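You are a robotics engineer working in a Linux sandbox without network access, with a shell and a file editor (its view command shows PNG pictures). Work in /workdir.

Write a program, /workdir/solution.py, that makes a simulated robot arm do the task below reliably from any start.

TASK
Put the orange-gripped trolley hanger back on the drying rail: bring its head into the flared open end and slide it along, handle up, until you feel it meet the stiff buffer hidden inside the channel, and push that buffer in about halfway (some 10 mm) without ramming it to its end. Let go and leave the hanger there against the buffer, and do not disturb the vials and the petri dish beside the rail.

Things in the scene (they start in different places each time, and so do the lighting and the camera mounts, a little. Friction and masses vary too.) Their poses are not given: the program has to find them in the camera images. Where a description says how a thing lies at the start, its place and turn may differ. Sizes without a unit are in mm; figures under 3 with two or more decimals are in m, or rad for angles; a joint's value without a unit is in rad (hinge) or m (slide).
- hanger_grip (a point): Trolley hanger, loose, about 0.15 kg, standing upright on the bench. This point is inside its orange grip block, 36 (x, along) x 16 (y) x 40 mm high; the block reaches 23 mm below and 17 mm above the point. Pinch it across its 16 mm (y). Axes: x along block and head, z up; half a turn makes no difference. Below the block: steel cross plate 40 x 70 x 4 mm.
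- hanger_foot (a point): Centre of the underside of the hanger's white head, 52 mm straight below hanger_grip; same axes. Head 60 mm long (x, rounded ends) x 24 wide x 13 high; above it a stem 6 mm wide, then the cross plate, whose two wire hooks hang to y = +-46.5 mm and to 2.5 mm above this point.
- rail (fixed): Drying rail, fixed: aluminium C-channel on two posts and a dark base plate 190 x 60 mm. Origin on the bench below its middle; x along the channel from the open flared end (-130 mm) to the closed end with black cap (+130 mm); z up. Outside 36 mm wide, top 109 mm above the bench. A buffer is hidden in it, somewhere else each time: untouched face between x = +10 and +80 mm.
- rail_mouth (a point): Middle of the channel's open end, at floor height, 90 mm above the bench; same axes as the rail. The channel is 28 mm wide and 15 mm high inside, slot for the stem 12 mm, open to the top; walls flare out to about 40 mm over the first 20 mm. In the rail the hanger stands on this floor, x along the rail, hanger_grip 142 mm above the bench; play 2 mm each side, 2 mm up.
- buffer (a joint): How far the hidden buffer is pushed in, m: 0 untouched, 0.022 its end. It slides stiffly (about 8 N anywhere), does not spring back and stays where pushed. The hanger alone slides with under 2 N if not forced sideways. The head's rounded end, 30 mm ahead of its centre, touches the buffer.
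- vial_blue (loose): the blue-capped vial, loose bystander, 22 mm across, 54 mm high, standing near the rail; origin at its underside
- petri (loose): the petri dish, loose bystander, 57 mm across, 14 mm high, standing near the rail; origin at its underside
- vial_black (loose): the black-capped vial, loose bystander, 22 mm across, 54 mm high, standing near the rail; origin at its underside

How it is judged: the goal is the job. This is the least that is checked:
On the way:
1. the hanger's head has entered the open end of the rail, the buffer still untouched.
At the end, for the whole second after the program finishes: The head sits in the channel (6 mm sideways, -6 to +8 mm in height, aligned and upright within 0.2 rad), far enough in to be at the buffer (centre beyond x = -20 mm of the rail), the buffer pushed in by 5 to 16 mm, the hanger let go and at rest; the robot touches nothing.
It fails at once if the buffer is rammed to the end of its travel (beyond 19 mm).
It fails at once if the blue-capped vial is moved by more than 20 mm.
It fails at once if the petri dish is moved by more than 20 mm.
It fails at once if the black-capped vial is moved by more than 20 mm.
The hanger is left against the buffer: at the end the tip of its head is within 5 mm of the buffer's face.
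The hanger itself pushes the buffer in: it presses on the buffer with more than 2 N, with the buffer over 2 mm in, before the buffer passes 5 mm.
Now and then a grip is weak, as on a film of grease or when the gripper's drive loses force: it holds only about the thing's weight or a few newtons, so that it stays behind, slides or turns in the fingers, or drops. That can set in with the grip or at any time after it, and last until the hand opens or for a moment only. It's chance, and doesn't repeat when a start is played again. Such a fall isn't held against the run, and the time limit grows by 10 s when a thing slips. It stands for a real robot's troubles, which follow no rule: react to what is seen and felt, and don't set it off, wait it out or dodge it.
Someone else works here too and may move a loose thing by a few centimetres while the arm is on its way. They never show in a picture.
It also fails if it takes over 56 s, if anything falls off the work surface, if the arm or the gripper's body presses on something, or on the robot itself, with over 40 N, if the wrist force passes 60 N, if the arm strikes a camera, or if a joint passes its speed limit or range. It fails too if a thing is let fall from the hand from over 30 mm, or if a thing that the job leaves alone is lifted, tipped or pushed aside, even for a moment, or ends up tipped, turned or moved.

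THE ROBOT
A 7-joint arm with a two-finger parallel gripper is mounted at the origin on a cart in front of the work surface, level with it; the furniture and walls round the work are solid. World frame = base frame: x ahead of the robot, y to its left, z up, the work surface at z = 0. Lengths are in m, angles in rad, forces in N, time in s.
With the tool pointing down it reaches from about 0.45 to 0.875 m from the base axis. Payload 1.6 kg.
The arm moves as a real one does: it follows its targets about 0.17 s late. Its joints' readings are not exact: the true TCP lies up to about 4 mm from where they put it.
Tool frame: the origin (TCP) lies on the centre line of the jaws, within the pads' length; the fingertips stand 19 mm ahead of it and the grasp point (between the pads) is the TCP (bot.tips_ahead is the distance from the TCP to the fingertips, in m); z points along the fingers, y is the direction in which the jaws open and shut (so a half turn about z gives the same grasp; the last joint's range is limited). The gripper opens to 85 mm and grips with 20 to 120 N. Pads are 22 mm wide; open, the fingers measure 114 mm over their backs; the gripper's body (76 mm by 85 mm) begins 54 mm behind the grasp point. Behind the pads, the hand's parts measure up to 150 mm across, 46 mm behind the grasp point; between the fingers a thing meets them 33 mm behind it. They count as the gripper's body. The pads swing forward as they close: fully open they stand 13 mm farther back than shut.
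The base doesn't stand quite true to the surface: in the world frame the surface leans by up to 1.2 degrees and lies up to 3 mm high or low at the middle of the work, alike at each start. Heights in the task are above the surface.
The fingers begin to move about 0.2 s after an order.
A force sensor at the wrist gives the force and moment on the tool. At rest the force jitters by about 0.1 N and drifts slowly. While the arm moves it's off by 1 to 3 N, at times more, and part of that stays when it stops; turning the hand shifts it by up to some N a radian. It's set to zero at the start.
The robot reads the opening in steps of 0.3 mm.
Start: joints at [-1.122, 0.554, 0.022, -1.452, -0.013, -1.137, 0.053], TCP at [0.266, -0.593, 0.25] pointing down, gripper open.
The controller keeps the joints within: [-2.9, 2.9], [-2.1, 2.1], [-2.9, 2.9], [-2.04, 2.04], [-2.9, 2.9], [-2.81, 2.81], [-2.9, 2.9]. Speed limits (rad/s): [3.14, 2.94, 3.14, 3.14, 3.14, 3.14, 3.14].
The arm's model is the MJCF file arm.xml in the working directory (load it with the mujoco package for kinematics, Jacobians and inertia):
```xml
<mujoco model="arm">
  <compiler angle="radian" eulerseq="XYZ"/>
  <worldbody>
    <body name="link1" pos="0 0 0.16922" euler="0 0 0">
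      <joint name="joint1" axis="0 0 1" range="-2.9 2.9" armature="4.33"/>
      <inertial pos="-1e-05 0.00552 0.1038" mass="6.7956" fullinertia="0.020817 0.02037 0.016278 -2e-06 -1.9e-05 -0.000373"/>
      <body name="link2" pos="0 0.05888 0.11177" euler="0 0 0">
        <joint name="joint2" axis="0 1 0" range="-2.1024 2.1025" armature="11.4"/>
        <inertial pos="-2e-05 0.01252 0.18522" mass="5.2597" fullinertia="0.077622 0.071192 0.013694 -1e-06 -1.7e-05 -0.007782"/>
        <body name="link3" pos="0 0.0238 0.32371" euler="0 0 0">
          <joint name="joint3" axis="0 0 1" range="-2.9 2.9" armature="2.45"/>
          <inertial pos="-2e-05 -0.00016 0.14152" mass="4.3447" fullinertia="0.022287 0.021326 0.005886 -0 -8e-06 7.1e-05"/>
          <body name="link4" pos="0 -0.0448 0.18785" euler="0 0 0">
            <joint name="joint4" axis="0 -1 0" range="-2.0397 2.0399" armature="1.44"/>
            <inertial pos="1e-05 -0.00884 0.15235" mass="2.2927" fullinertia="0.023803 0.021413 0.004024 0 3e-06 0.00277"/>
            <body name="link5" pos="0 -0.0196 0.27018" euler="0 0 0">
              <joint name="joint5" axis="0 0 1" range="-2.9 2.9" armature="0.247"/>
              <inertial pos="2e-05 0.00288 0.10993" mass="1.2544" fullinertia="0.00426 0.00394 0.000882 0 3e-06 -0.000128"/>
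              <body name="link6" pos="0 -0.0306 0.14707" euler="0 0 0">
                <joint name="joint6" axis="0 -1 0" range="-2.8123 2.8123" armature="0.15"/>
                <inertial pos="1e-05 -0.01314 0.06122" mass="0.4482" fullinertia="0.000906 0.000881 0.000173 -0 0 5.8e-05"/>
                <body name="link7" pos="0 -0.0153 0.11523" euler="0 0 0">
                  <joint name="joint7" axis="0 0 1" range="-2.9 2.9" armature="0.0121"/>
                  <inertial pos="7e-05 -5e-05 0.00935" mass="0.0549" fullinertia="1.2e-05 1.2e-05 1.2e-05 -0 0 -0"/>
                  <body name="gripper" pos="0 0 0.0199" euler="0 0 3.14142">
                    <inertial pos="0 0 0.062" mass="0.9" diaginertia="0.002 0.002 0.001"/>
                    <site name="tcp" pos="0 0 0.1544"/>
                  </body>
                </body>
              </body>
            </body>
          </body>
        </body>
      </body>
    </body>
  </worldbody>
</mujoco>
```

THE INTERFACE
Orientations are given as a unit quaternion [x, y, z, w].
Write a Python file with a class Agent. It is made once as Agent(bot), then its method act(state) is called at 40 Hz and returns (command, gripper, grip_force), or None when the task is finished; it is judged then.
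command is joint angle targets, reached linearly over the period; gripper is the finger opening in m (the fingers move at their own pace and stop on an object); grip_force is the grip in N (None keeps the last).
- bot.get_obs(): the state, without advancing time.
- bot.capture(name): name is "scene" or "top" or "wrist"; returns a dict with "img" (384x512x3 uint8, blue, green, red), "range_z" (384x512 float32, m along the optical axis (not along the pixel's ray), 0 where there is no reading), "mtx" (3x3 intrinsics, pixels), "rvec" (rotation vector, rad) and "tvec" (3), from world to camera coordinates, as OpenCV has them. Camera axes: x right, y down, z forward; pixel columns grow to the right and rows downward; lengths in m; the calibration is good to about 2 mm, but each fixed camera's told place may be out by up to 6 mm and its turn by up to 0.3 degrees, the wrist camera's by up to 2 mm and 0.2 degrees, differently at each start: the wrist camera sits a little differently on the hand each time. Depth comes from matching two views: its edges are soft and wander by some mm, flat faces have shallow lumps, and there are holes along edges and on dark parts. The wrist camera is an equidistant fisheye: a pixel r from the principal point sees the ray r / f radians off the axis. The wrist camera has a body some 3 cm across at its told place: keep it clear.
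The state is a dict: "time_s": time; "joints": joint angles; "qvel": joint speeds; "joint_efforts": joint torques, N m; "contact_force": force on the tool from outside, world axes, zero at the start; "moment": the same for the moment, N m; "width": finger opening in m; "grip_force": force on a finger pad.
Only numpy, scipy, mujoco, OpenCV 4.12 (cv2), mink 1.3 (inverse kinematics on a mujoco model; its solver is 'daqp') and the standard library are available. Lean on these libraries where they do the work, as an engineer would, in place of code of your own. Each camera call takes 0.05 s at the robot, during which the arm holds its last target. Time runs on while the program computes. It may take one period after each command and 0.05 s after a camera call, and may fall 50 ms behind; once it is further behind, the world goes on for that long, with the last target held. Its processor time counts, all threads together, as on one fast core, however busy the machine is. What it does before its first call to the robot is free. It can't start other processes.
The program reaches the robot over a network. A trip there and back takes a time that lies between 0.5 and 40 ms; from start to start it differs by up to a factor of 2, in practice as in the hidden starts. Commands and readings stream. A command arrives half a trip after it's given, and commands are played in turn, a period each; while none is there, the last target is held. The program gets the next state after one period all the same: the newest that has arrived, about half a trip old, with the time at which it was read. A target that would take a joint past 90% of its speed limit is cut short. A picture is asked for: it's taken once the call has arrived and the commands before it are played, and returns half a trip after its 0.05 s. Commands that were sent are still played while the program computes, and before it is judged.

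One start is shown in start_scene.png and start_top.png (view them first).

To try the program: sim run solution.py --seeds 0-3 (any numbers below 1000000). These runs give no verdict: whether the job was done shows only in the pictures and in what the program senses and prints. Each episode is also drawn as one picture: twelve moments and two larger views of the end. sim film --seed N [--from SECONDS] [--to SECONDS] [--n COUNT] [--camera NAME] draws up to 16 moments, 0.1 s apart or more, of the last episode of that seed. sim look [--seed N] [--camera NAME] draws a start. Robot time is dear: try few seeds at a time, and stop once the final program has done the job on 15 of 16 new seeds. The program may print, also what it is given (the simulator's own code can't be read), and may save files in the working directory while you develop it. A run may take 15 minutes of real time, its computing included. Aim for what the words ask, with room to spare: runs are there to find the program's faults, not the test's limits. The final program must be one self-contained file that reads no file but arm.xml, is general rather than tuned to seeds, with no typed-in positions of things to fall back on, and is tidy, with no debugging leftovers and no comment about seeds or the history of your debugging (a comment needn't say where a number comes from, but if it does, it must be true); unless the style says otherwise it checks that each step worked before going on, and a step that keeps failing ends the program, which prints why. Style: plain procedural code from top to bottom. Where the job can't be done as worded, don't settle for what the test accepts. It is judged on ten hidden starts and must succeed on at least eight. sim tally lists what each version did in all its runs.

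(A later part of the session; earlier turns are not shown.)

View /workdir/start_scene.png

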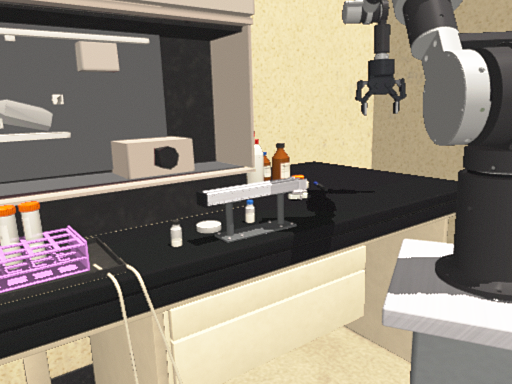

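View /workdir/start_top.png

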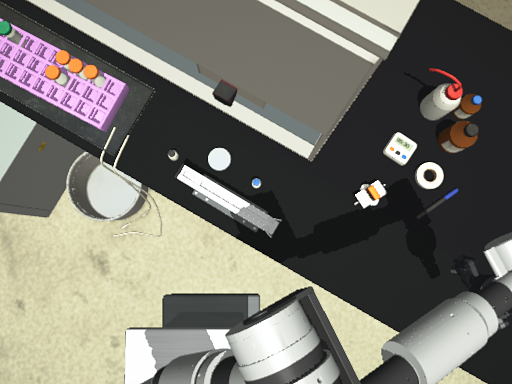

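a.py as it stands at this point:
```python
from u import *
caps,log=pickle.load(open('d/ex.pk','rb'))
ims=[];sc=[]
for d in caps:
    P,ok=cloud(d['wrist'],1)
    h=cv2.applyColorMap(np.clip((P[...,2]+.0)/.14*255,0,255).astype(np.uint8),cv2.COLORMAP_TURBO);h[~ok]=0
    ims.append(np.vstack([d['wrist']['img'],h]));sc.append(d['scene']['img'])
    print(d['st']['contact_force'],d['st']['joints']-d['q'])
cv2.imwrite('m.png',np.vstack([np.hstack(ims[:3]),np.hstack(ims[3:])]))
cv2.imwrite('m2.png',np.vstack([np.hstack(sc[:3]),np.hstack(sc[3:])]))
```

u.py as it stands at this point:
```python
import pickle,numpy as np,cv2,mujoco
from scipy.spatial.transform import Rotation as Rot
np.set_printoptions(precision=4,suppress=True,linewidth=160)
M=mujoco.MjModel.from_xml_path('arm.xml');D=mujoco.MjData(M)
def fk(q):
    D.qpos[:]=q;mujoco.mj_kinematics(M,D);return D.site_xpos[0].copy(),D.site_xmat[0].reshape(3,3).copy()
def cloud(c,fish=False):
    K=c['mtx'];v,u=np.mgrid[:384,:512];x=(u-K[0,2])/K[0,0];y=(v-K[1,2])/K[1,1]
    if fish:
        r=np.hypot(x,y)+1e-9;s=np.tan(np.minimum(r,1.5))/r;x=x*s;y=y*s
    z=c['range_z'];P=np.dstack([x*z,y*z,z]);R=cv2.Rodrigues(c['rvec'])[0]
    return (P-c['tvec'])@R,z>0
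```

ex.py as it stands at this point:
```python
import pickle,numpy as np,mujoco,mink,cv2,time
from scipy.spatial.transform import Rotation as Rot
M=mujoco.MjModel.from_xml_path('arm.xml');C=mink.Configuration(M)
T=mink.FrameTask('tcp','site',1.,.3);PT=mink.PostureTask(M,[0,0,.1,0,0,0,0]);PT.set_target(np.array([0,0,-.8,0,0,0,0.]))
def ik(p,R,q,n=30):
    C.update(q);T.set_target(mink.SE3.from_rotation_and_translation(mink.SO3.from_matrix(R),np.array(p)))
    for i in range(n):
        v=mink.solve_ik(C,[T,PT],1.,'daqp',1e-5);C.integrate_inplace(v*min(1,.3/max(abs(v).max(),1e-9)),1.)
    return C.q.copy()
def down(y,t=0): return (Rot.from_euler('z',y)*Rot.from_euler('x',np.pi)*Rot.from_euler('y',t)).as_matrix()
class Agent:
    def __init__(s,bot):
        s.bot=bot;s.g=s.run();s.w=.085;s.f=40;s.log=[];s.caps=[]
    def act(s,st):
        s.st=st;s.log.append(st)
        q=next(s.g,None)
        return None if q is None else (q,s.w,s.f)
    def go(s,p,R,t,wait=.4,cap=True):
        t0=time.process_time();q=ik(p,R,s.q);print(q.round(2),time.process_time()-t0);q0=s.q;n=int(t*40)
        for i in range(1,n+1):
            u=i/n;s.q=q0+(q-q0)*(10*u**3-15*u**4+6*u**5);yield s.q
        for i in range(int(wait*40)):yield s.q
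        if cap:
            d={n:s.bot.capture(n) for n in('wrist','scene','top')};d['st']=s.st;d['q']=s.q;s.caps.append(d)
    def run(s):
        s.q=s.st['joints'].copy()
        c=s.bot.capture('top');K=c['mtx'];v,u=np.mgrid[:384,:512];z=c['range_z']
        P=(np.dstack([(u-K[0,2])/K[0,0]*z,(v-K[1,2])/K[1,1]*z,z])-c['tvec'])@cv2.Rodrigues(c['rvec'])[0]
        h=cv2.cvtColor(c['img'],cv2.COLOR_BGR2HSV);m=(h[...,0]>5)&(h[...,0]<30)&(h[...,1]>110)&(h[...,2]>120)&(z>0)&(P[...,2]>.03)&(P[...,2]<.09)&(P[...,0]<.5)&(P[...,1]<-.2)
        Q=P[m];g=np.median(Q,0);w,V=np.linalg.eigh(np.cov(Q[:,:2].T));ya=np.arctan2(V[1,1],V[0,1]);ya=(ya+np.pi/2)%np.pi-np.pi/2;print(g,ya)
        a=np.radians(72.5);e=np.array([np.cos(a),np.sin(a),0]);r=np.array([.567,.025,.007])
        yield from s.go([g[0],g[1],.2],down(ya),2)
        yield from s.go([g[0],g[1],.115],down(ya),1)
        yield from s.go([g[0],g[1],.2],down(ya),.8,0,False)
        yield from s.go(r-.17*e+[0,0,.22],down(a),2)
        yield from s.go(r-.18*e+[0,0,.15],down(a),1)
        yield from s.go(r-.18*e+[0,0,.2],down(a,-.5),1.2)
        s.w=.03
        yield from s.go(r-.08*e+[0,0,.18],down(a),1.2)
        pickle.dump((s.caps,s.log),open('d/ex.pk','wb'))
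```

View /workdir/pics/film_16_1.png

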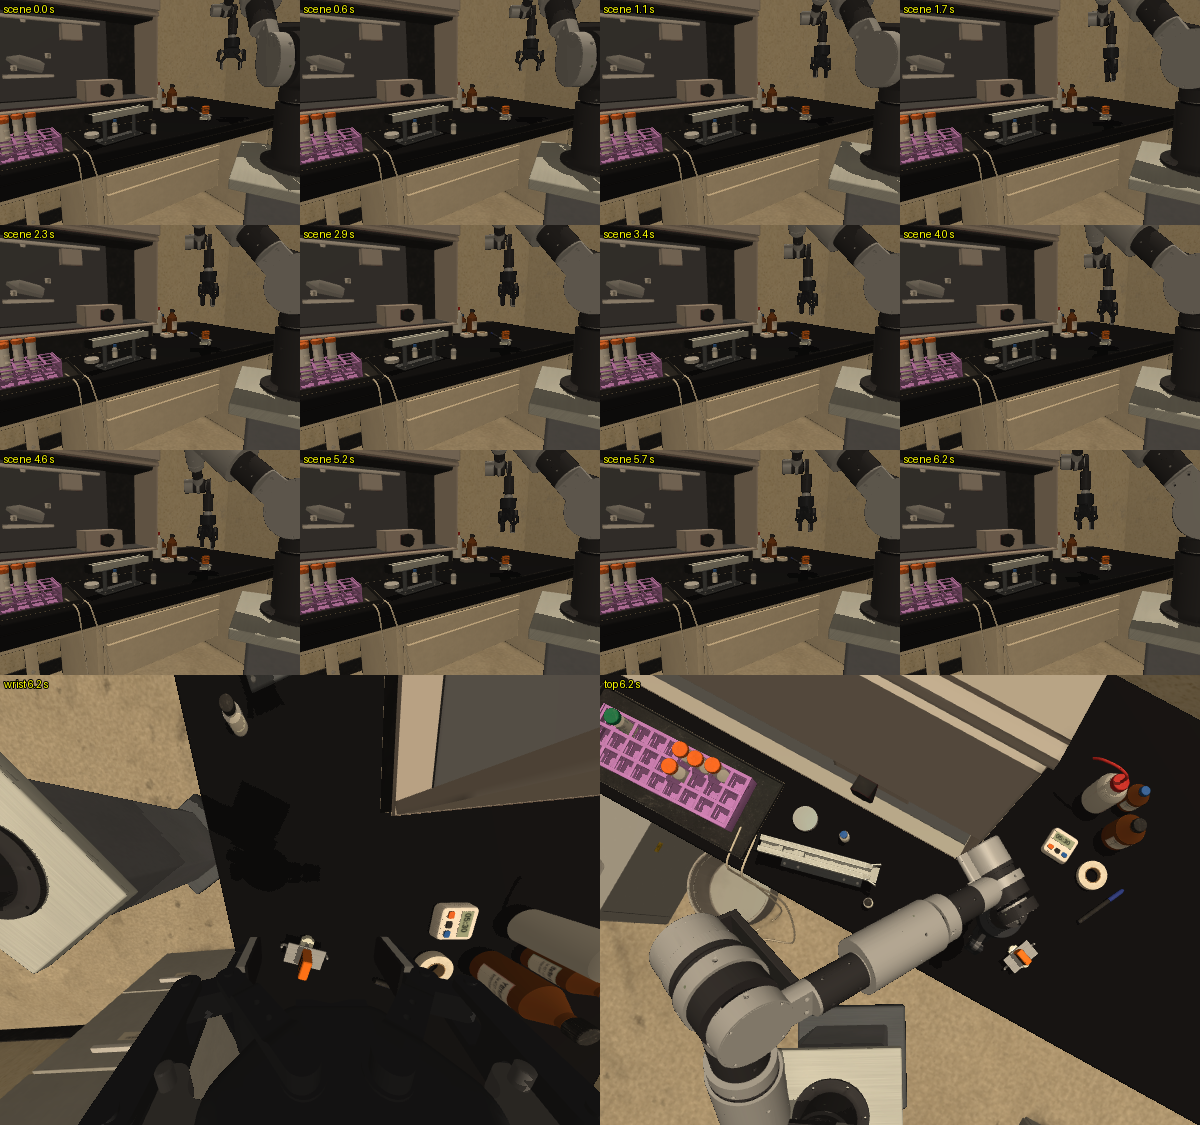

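```bash
cd /workdir; python - <<'E'
s=open('ex.py').read()
i=s.index("        yield from s.go([g[0],g[1],.2],down(ya),2)")
s=s[:i]+'''        yield from s.go([g[0],g[1],.2],down(ya),2)
        s.w=.04
        yield from s.go([g[0],g[1],.115],down(ya),1)
        yield from s.go([g[0],g[1],.2],down(ya),.8,0,False)
        yield from s.go([.33,-.25,.2],down(a),1.2)
        yield from s.go([.42,-.08,.2],down(a),1.2)
        yield from s.go([.42,.05,.2],down(a-1.3),1.2)
        s.w=.016
        yield from s.go([.42,.05,.2],down(a),1.2)
        yield from s.go(r-.17*e+[0,0,.15],down(a),1.2)
        yield from s.go(r-.08*e+[0,0,.15],down(a),1.2)
'''
s=s.replace("s.caps.append(d)","s.caps.append(d);pickle.dump((s.caps,s.log),open('d/ex.pk','wb'))").replace("a=np.radians(72.5)","a=np.radians(72.5)")
s='\n'.join(s.split('\n')[:-3])+'\n'
open('ex.py','w').write(s)
E
tail -5 ex.py; sim run ex.py --seeds 1; python a.py
```

View /workdir/m.png

View /workdir/m2.png

```text
        yield from s.go([.33,-.25,.2],down(a),1.2)
        yield from s.go([.42,-.08,.2],down(a),1.2)
        yield from s.go([.42,.05,.2],down(a-1.3),1.2)
        s.w=.016
        yield from s.go([.42,.05,.2],down(a),1.2)
seed 1: ran (13.94 s)
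  peaks (forces smoothed over 0.04 s; joint_speed as a share of its limit): {'wrist_N': 0.76, 'joint_speed': 0.73}
  printed:
    [ 0.34598693 -0.41995089  0.06014899] 0.7690918635799808
    [-0.33  0.71 -0.8  -1.64  0.57 -1.04 -2.07] 0.0066154200000000385
    [-0.34  0.85 -0.8  -1.69  0.74 -0.93 -2.2 ] 0.007997560000000015
    [-0.33  0.71 -0.8  -1.64  0.57 -1.04 -2.07] 0.0017537200000000142
    [ 0.04  0.48 -0.8  -1.96  0.45 -0.88 -2.26] 0.002573440000000038
    [ 0.48  0.51 -0.8  -1.93  0.46 -0.9  -1.82] 0.0038967199999999647
    [ 0.79  0.5  -0.8  -1.94  0.46 -0.89 -0.21] 0.007994530000000055
    [ 0.79  0.5  -0.8  -1.94  0.46 -0.89 -1.51] 0.008358209999999922
seed 1 drawn, picture: /workdir/pics/film_17_1.png
1 run
[-0.2309  5.065  -0.2755] [-0.0009 -0.0002  0.0004  0.0001 -0.0002 -0.0001  0.0002]
[-0.2039  5.2669 -0.0125] [ 0.0001 -0.0012 -0.0001  0.0002 -0.0001 -0.0001  0.    ]
[-0.9902  5.5929  0.0386] [-0.0013  0.0013 -0.0003  0.0005  0.     -0.0001  0.0001]
[-1.6864  5.567  -0.0422] [-0.0014 -0.0002  0.0009 -0.0003 -0.0004  0.0003 -0.0002]
[1.6724 3.1856 0.2723] [-0.0004  0.0007 -0.0002  0.0006  0.0008 -0.0006 -0.0008]
[-1.4746  5.4589  0.0444] [ 0.0001  0.     -0.0002  0.      0.0001 -0.      0.0008]
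```

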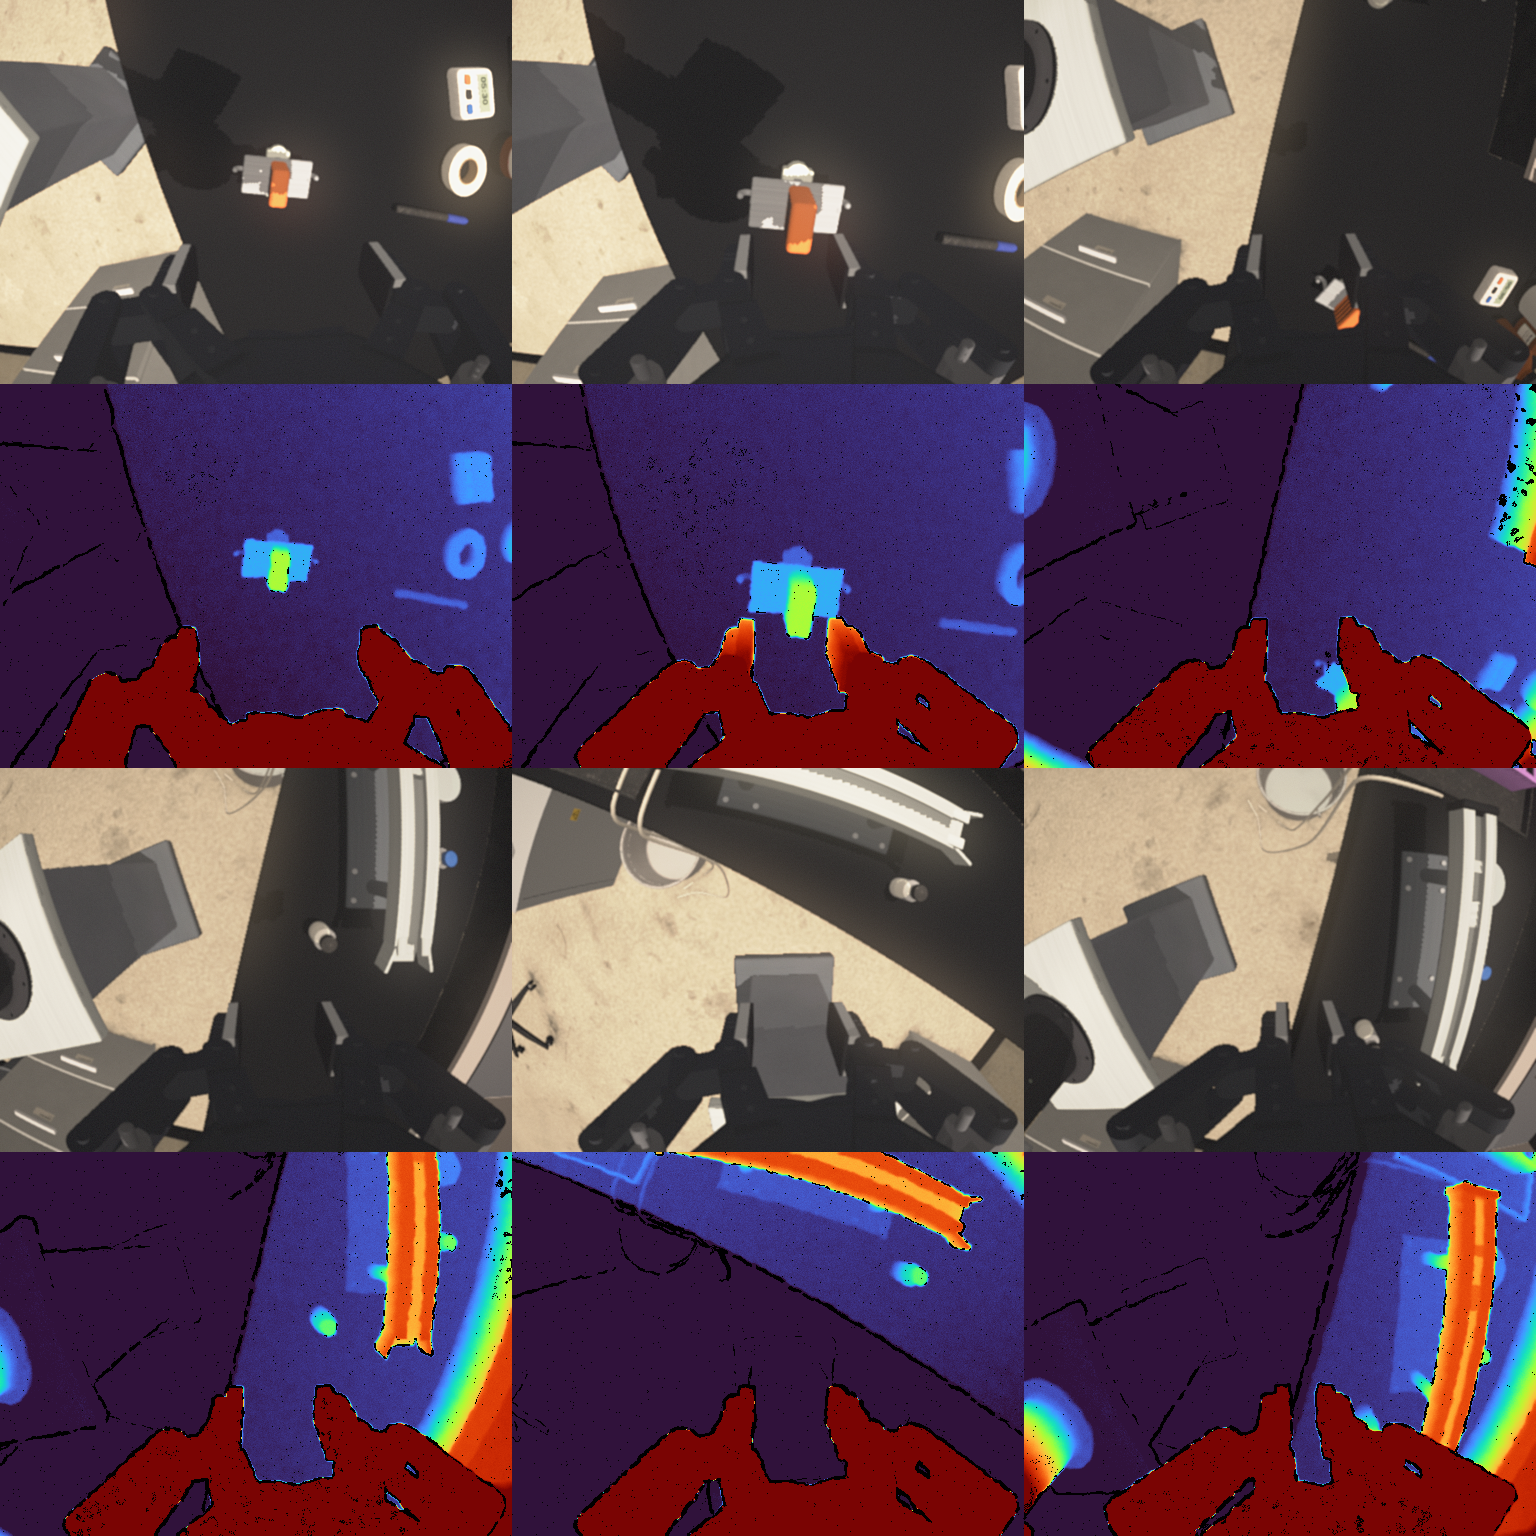

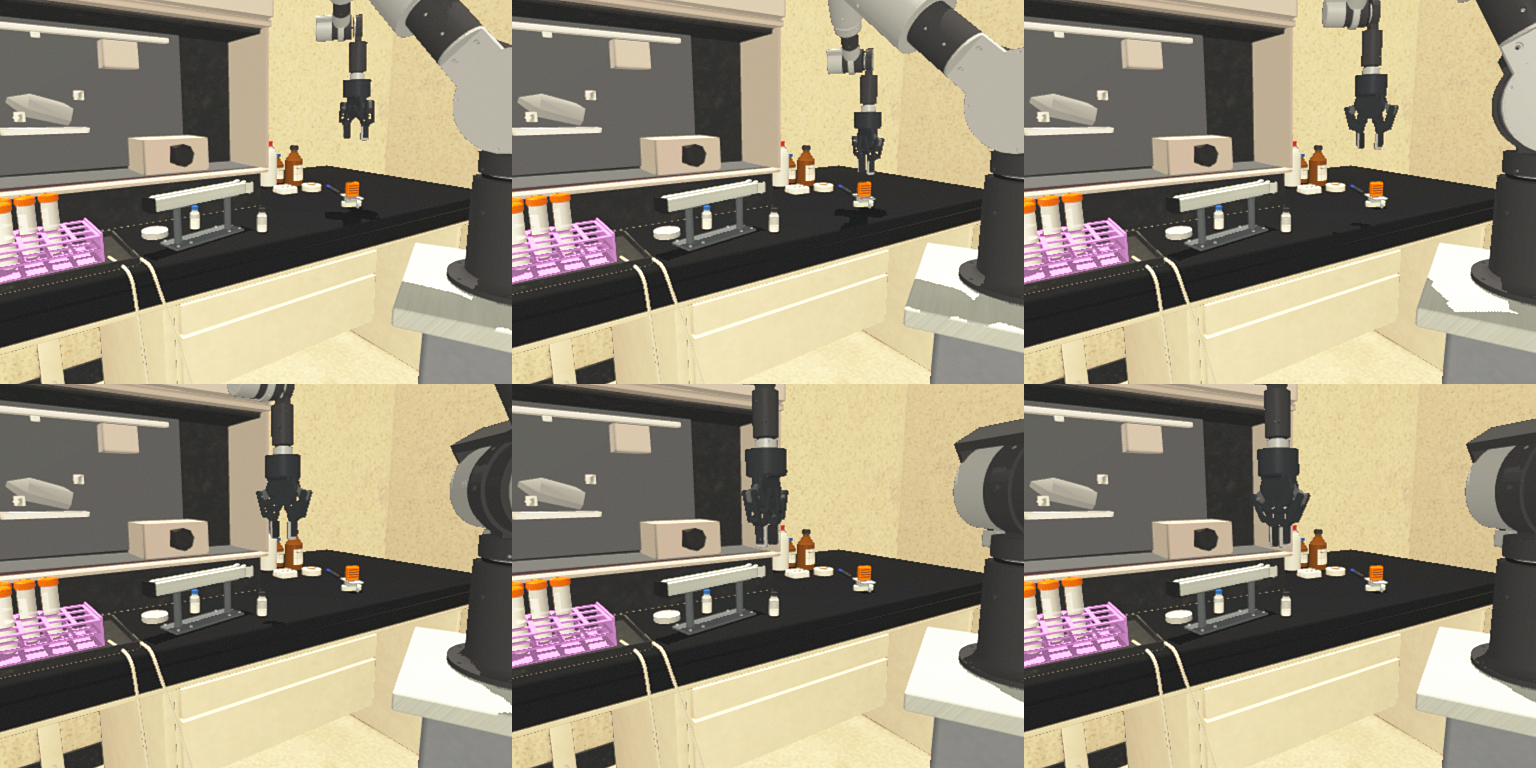

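```bash
cd /workdir; cat >> u.py <<'E'
def plot(sets,ax,ay,x0,y0,s,N=500,step=50):
    im=np.zeros((N,N,3),np.uint8)
    for k in range(0,N,step):
        im[k]=60;im[:,k]=60
        cv2.putText(im,f'{(x0+k*s)*1e3:.0f}',(k,N-5),0,.35,(255,255,255));cv2.putText(im,f'{(y0+(N-k)*s)*1e3:.0f}',(0,k),0,.35,(255,255,255))
    for Q,col in sets:
        j=((Q[:,ax]-x0)/s).astype(int);i=(N-(Q[:,ay]-y0)/s).astype(int);k=(i>=0)&(i<N)&(j>=0)&(j<N)
        im[i[k],j[k]]=col if np.ndim(col)==1 else col[k]
    return im
def turbo(z,a,b): return cv2.applyColorMap(np.clip((z-a)/(b-a)*255,0,255).astype(np.uint8)[:,None],cv2.COLORMAP_TURBO)[:,0]
def smooth(c,t=.012):
    z=c['range_z'];k=np.ones((3,3),np.uint8);return (z>0)&(cv2.dilate(z,k)-cv2.erode(np.where(z>0,z,9).astype(np.float32),k)<t*z+.002)
E
cat > a.py <<'E'
from u import *
caps,log=pickle.load(open('d/ex.pk','rb'))
caps+= [pickle.load(open('d/c0.pk','rb'))]
S={4:[],5:[],6:[],8:[]}
for d in caps:
    fk(d['st']['joints'])
    for n,col in(('top',(0,255,0)),('scene',(0,128,255)),('wrist',(255,128,0))):
        P,ok=cloud(d[n],n=='wrist');P=P[smooth(d[n])];P=P[(P[:,2]>.14)&(P@[.875,-.485,0]<.68)&((P@[.875,-.485,0]<.585)|(P@[.485,.875,0]<-.02))]
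        for b in S:
            if b==8 and abs(d['st']['width']-.04)>.005: continue
            Q=(P-D.xpos[b])@D.xmat[b].reshape(3,3)
            if b==8:Q[:,2]-=.1544
            S[b].append((Q[np.linalg.norm(Q,axis=1)<.4],col))
cv2.imwrite('m.png',np.vstack([np.hstack([plot(S[b],a,2,-.2,{4:-.1,5:-.1,6:-.1,8:-.3}[b],.001,400) for b in S]) for a in(0,1)]))
a=np.radians(72.5);R=Rot.from_euler('z',a).as_matrix();r=np.array([.567,.025,.007])
sets=[]
for k in(3,4,5):
    P,ok=cloud(caps[k]['wrist'],1);Q=(P[smooth(caps[k]['wrist'],.03)]-r)@R;Q=Q[(abs(Q[:,1])<.04)&(Q[:,2]>.06)&(Q[:,2]<.13)];sets.append((Q,turbo(Q[:,2],.08,.115)))
im=[np.hstack([plot([s],0,1,-.17,-.05,.0002),plot([s],0,2,-.17,.04,.0002)]) for s in sets[:2]]
im.append(np.hstack([plot(sets[2:],0,1,-.15,-.15,.0006),plot([(s[0][(s[0][:,0]>-.08)&(s[0][:,0]<-.03)],c) for s,c in zip(sets,[(255,0,0),(0,255,0),(0,0,255)])],1,2,-.05,.04,.0002)]))
z=cv2.resize(caps[3]['wrist']['img'][130:230,355:455],(500,500),interpolation=cv2.INTER_CUBIC);z2=cv2.resize(caps[4]['wrist']['img'][20:120,390:490],(500,500),interpolation=cv2.INTER_CUBIC);z3=cv2.resize(caps[1]['wrist']['img'][140:270,220:350],(500,500),interpolation=cv2.INTER_CUBIC)
cv2.imwrite('m2.png',np.hstack([np.vstack(im),np.vstack([z,z2,z3])]))
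E
python a.py
```

View /workdir/m.png

View /workdir/m2.png

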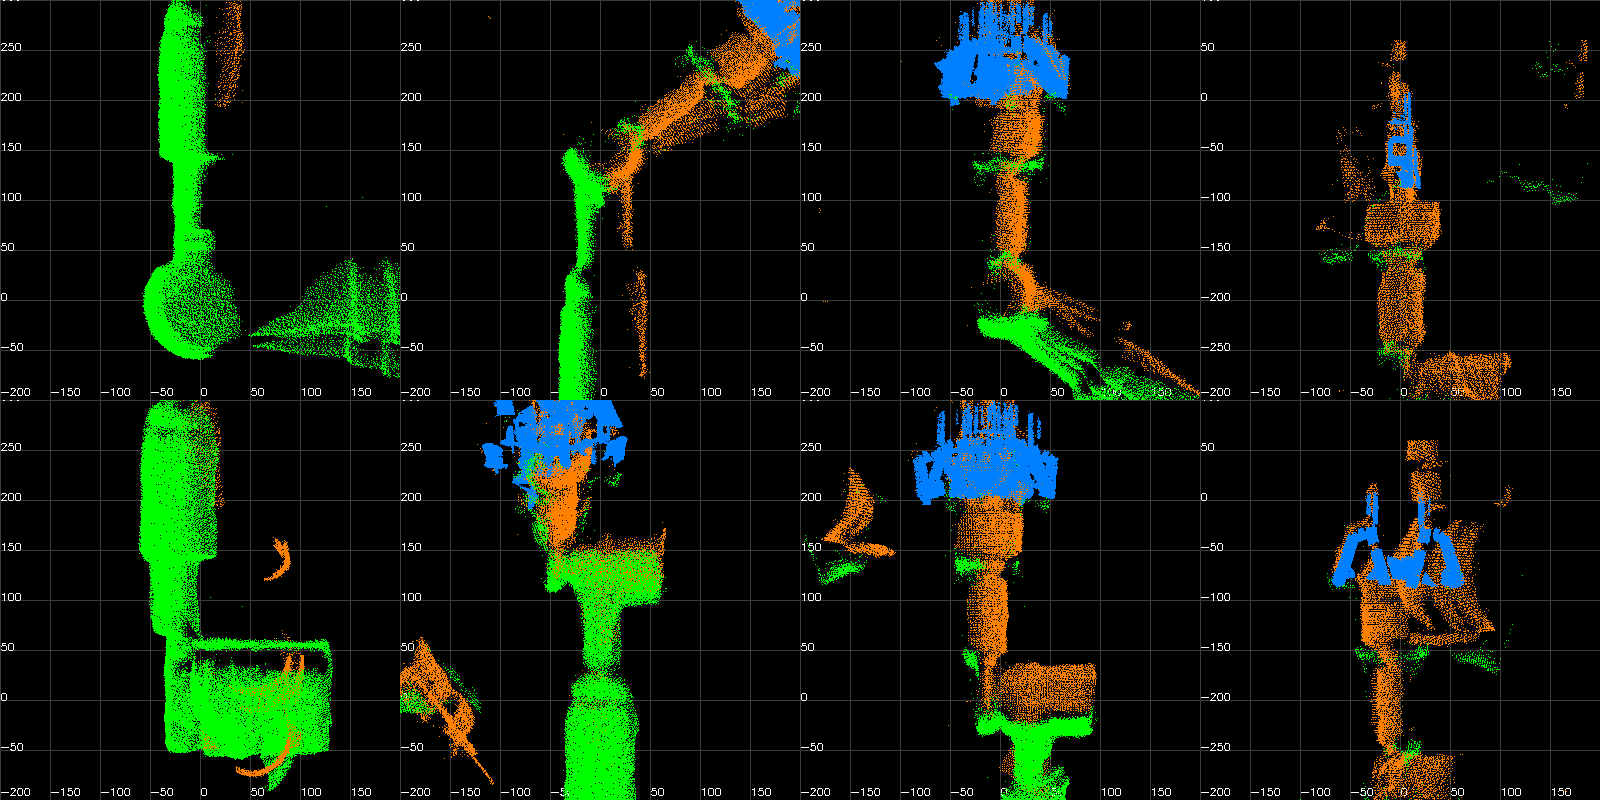

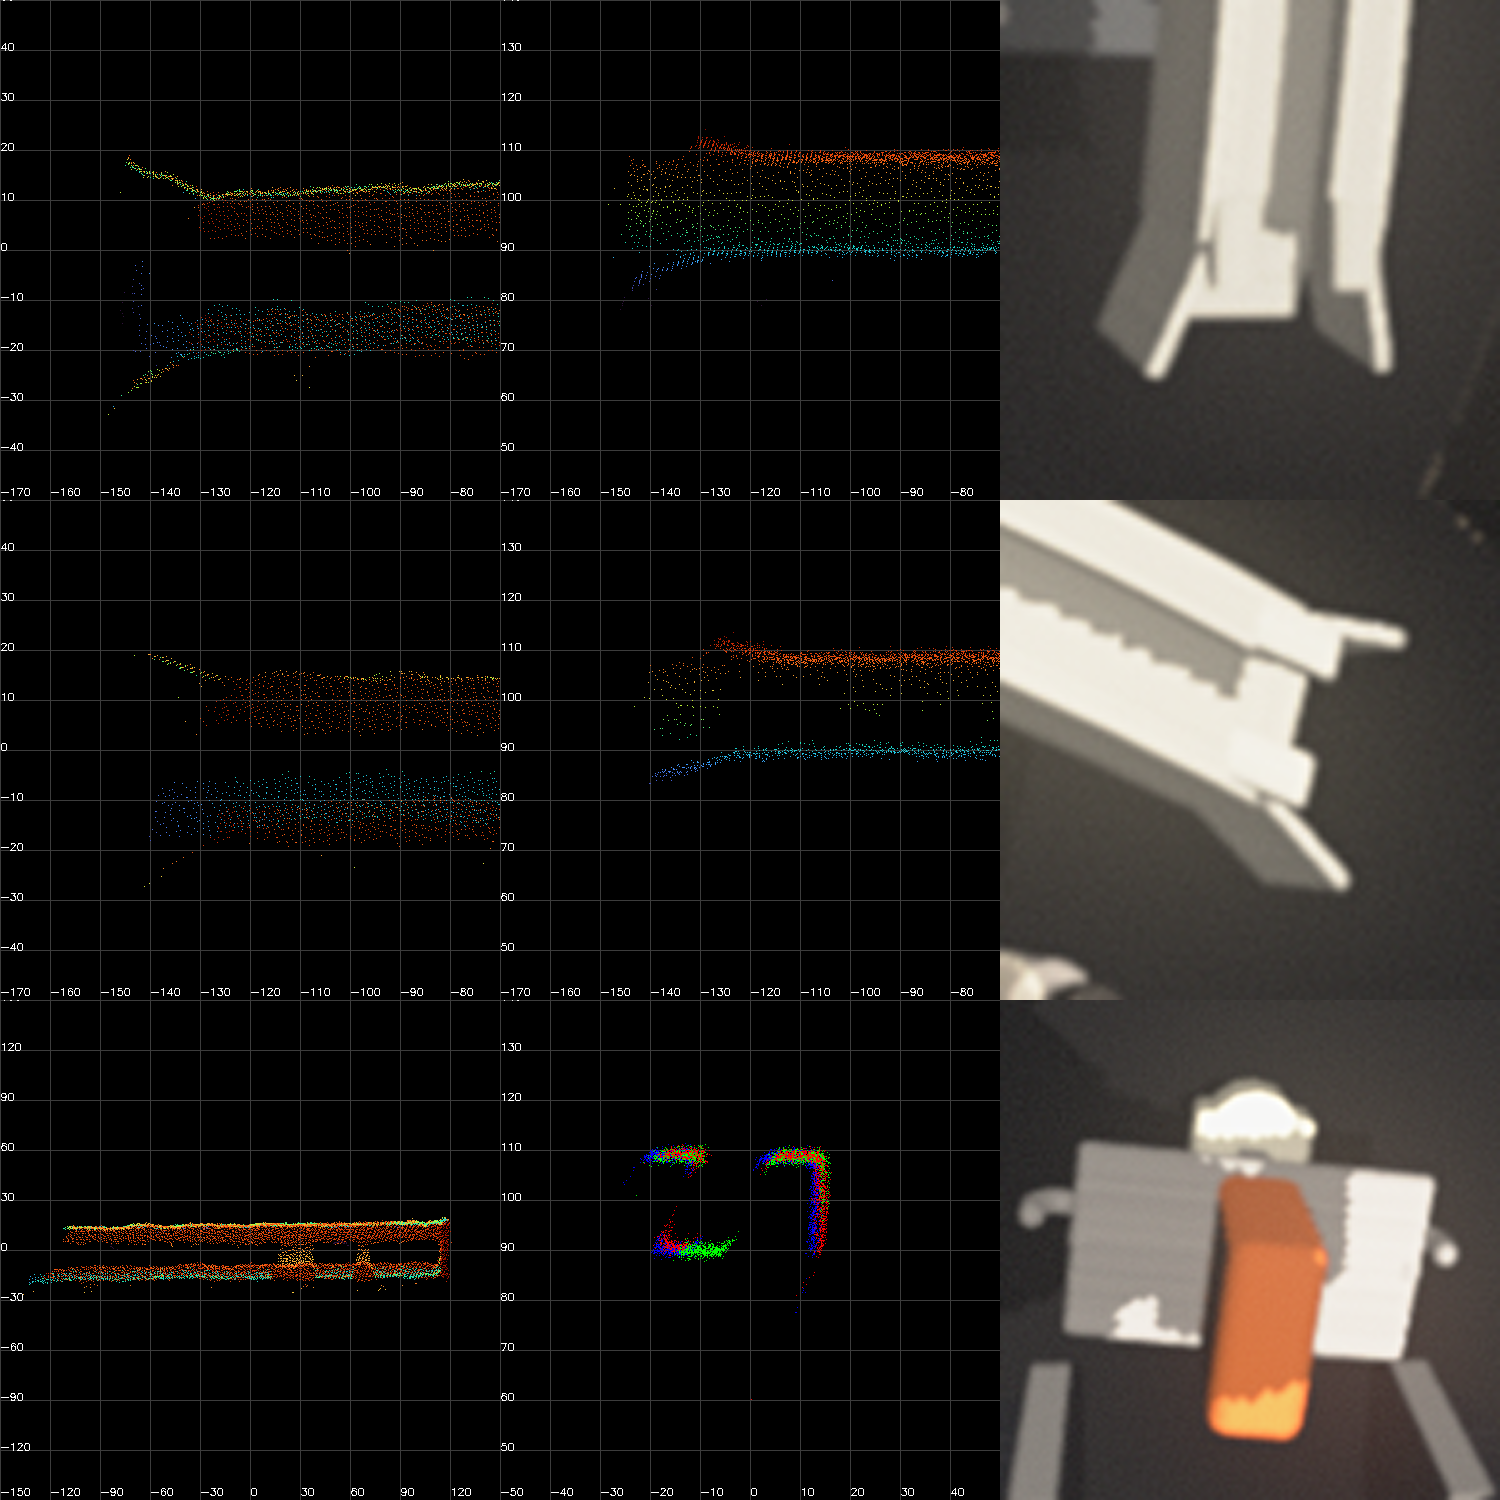

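```bash
cd /workdir; cat > a.py <<'E'
from u import *
from scipy.optimize import minimize
for z in(.06,.15,.22):
  for q3 in (-1.3,-1.1,-.9,-.7,-.5):
    def cons(q):
        p,R=fk(q);return [p[1],p[2]-z,R[0,2],R[1,2],q[2]-q3,q[6]]
    r=minimize(lambda q:fk(q)[0][0],[0,.4,q3,-1.9,-2.5,.9,0],constraints={'type':'eq','fun':cons},bounds=[(-2.9,2.9),(-2.1,2.1),(-2.9,2.9),(-2.0,2.0),(-3.9,2.9),(-2.8,2.8),(-2.9,2.9)])
    fk(r.x);print(z,q3,round(r.fun,3),r.x,D.xpos[4],D.xmat[6].reshape(3,3)[:,1],r.success)
for k in range(15):
    d=pickle.load(open(f'd/c{k}.pk','rb'));c=d['top'];P,ok=cloud(c)
    h=cv2.cvtColor(c['img'],cv2.COLOR_BGR2HSV);m=(h[...,0]>4)&(h[...,0]<30)&(h[...,1]>110)&(h[...,2]>110)
    n,l,s,ce=cv2.connectedComponentsWithStats(m.astype(np.uint8))
    for i in range(1,n):
        Q=P[(l==i)&ok]
        if len(Q)>15 and 0<np.median(Q[:,2])<.1:
            g=np.median(Q,0);print(k,len(Q),g,'n,e',g@np.array([[.875,-.485,0],[.485,.875,0]]).T,np.percentile(Q[:,2],[10,90]),np.median(h[l==i],0))
E
python a.py
```

```text
0.06 -1.3 0.491 [ 0.6981  1.2518 -1.3    -2.     -1.7645  1.2009  0.    ] [0.3163 0.3577 0.4824] [-0.9397 -0.3421  0.    ] True
0.06 -1.1 0.492 [ 0.6384  1.0503 -1.1    -2.     -1.9279  0.9706  0.    ] [0.3033 0.3027 0.57  ] [-0.9012 -0.4335  0.    ] True
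0.06 -0.9 0.494 [ 0.5359  0.8902 -0.9    -2.     -2.1182  0.7938  0.    ] [0.2949 0.2389 0.6302] [-0.8359 -0.5489  0.    ] True
0.06 -0.7 0.497 [ 0.4043  0.7723 -0.7    -2.     -2.3332  0.6707  0.    ] [0.2901 0.1768 0.6676] [-0.7349 -0.6782 -0.    ] True
0.06 -0.5 0.5 [ 0.2566  0.6895 -0.5    -2.     -2.5652  0.5939  0.    ] [0.2878 0.1203 0.6893] [-0.5943 -0.8042  0.    ] True
0.15 -1.3 0.465 [ 0.732   0.9699 -1.3    -2.     -2.0592  1.1197  0.    ] [0.2485 0.3183 0.6058] [-0.8769 -0.4806 -0.    ] True
0.15 -1.1 0.463 [ 0.6617  0.7832 -1.1    -2.     -2.2534  0.9448  0.    ] [0.2241 0.2536 0.6717] [-0.79   -0.6131  0.    ] True
0.15 -0.9 0.464 [ 0.5492  0.6451 -0.9    -2.     -2.4519  0.8334  0.    ] [0.2098 0.1927 0.7108] [-0.6787 -0.7344 -0.    ] True
0.15 -0.7 0.466 [ 0.4111  0.5489 -0.7    -2.     -2.6378  0.7701  0.    ] [0.2027 0.1412 0.7325] [-0.5554 -0.8316  0.    ] True
0.15 -0.5 0.47 [ 0.2598  0.484  -0.5    -2.     -2.8037  0.7382  0.    ] [0.2005 0.0982 0.7438] [-0.4304 -0.9027 -0.    ] True
0.22 -1.3 0.426 [ 0.7973  0.718  -1.3    -2.     -2.3382  1.0776  0.    ] [0.1618 0.2669 0.6946] [-0.7685 -0.6398 -0.    ] True
0.22 -1.1 0.423 [ 0.7147  0.5485 -1.1    -2.     -2.5404  0.9641  0.    ] [0.1349 0.1996 0.7383] [-0.6374 -0.7706  0.    ] True
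0.22 -0.9 0.423 [ 0.5886  0.4343 -0.9    -2.     -2.7102  0.908   0.    ] [0.1221 0.1474 0.7598] [-0.5137 -0.858   0.    ] True
0.22 -0.7 0.427 [ 0.4379  0.3603 -0.7    -2.     -2.8433  0.8833  0.    ] [0.1184 0.1089 0.7699] [-0.4098 -0.9122  0.    ] True
0.22 -0.5 0.434 [ 0.2754  0.3129 -0.5    -2.     -2.948   0.8743  0.    ] [0.1201 0.079  0.7743] [-0.3232 -0.9463 -0.    ] True
0 28 [ 0.7113 -0.6768  0.0788] n,e [ 0.9506 -0.2472] [0.0633 0.0871] [ 12.  189.5 115. ]
0 26 [ 0.6807 -0.6931  0.0719] n,e [ 0.9317 -0.2763] [0.0627 0.0865] [ 12.  190.5 117. ]
0 105 [ 0.3437 -0.4207  0.0568] n,e [ 0.5048 -0.2014] [0.0238 0.0694] [ 18. 181. 255.]
1 150 [ 0.7005 -0.6787  0.0822] n,e [ 0.9421 -0.2541] [0.071  0.0929] [ 12. 191. 132.]
1 92 [ 0.4368 -0.3749  0.0585] n,e [ 0.5641 -0.1162] [0.0455 0.0645] [ 18. 188. 255.]
2 112 [ 0.6871 -0.6856  0.0868] n,e [ 0.9337 -0.2667] [0.074  0.0965] [ 12. 185. 113.]
2 98 [ 0.507  -0.3232  0.066 ] n,e [ 0.6004 -0.0369] [0.053  0.0721] [ 19.5 165.  255. ]
3 25 [ 0.6824 -0.698   0.0702] n,e [ 0.9356 -0.2797] [0.0582 0.0862] [ 13. 191. 114.]
3 29 [ 0.6392 -0.648   0.096 ] n,e [ 0.8735 -0.257 ] [0.0878 0.1128] [ 12. 189. 113.]
3 69 [ 0.5966 -0.6685  0.0955] n,e [ 0.8462 -0.2956] [0.0802 0.1122] [ 12. 190. 114.]
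3 82 [ 0.4929 -0.2215  0.0624] n,e [0.5387 0.0452] [0.0464 0.0688] [ 24. 164. 254.]
4 20 [ 0.6924 -0.7108  0.0558] n,e [ 0.9505 -0.2861] [0.0441 0.0699] [ 12. 182. 113.]
4 85 [ 0.4851 -0.1334  0.0629] n,e [0.4891 0.1185] [0.0507 0.0707] [ 20. 156. 255.]
5 124 [ 0.6938 -0.6721  0.0901] n,e [ 0.9331 -0.2516] [0.0821 0.1027] [ 12.  189.  135.5]
5 103 [ 0.3837 -0.2661  0.064 ] n,e [ 0.4648 -0.0467] [0.0453 0.0739] [ 16. 191. 255.]
6 165 [ 0.6917 -0.6721  0.0768] n,e [ 0.9312 -0.2527] [0.0549 0.0876] [ 12. 186. 122.]
6 104 [ 0.3121 -0.361   0.0558] n,e [ 0.4482 -0.1645] [0.0428 0.0636] [ 17. 170. 255.]
7 67 [ 0.6828 -0.7013  0.0839] n,e [ 0.9376 -0.2824] [0.0634 0.0991] [ 12.  161.5 134.5]
7 16 [ 0.5942 -0.5108  0.0346] n,e [ 0.7677 -0.1587] [0.032  0.0385] [ 12.5 167.5 251.5]
7 97 [ 0.4569 -0.2846  0.0667] n,e [ 0.5379 -0.0274] [0.0494 0.0741] [ 18. 181. 255.]
8 163 [ 0.6865 -0.6821  0.0854] n,e [ 0.9314 -0.2639] [0.0765 0.0955] [ 12. 193. 120.]
8 93 [ 0.4418 -0.2798  0.0603] n,e [ 0.5223 -0.0305] [0.0405 0.0724] [ 25. 159. 253.]
9 186 [ 0.6926 -0.6774  0.0884] n,e [ 0.9345 -0.2568] [0.065  0.1025] [ 12. 190. 143.]
9 107 [ 0.5153 -0.4222  0.063 ] n,e [ 0.6556 -0.1195] [0.0442 0.0736] [ 13. 200. 245.]
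9 18 [ 0.5294 -0.6154  0.0202] n,e [ 0.7617 -0.2817] [0.0164 0.0247] [ 17.  114.5 190. ]
10 46 [ 0.6387 -0.6472  0.0947] n,e [ 0.8728 -0.2566] [0.0826 0.1157] [ 12. 195. 112.]
10 96 [ 0.5081 -0.2369  0.0572] n,e [0.5595 0.0391] [0.0441 0.0651] [ 24.  170.5 245. ]
11 79 [ 0.704  -0.6773  0.083 ] n,e [ 0.9445 -0.2512] [0.071 0.091] [ 12. 178. 129.]
11 94 [ 0.3732 -0.2992  0.052 ] n,e [ 0.4716 -0.0808] [0.0401 0.0597] [ 12. 193. 240.]
12 137 [ 0.6898 -0.6791  0.0816] n,e [ 0.9329 -0.2597] [0.0678 0.0911] [ 12.  186.  121.5]
12 93 [ 0.5002 -0.3175  0.0623] n,e [ 0.5917 -0.0352] [0.0465 0.0683] [ 17. 168. 253.]
13 171 [ 0.6988 -0.6781  0.0805] n,e [ 0.9403 -0.2545] [0.0708 0.0879] [ 12. 192. 120.]
13 77 [ 0.4529 -0.4573  0.0571] n,e [ 0.6181 -0.1805] [0.0326 0.0666] [ 23.  170.5 254. ]
14 156 [ 0.6886 -0.6788  0.093 ] n,e [ 0.9318 -0.26  ] [0.0751 0.1019] [ 12. 191. 123.]
14 87 [ 0.4047 -0.1785  0.0705] n,e [0.4407 0.0401] [0.054  0.0772] [ 21. 174. 254.]
```

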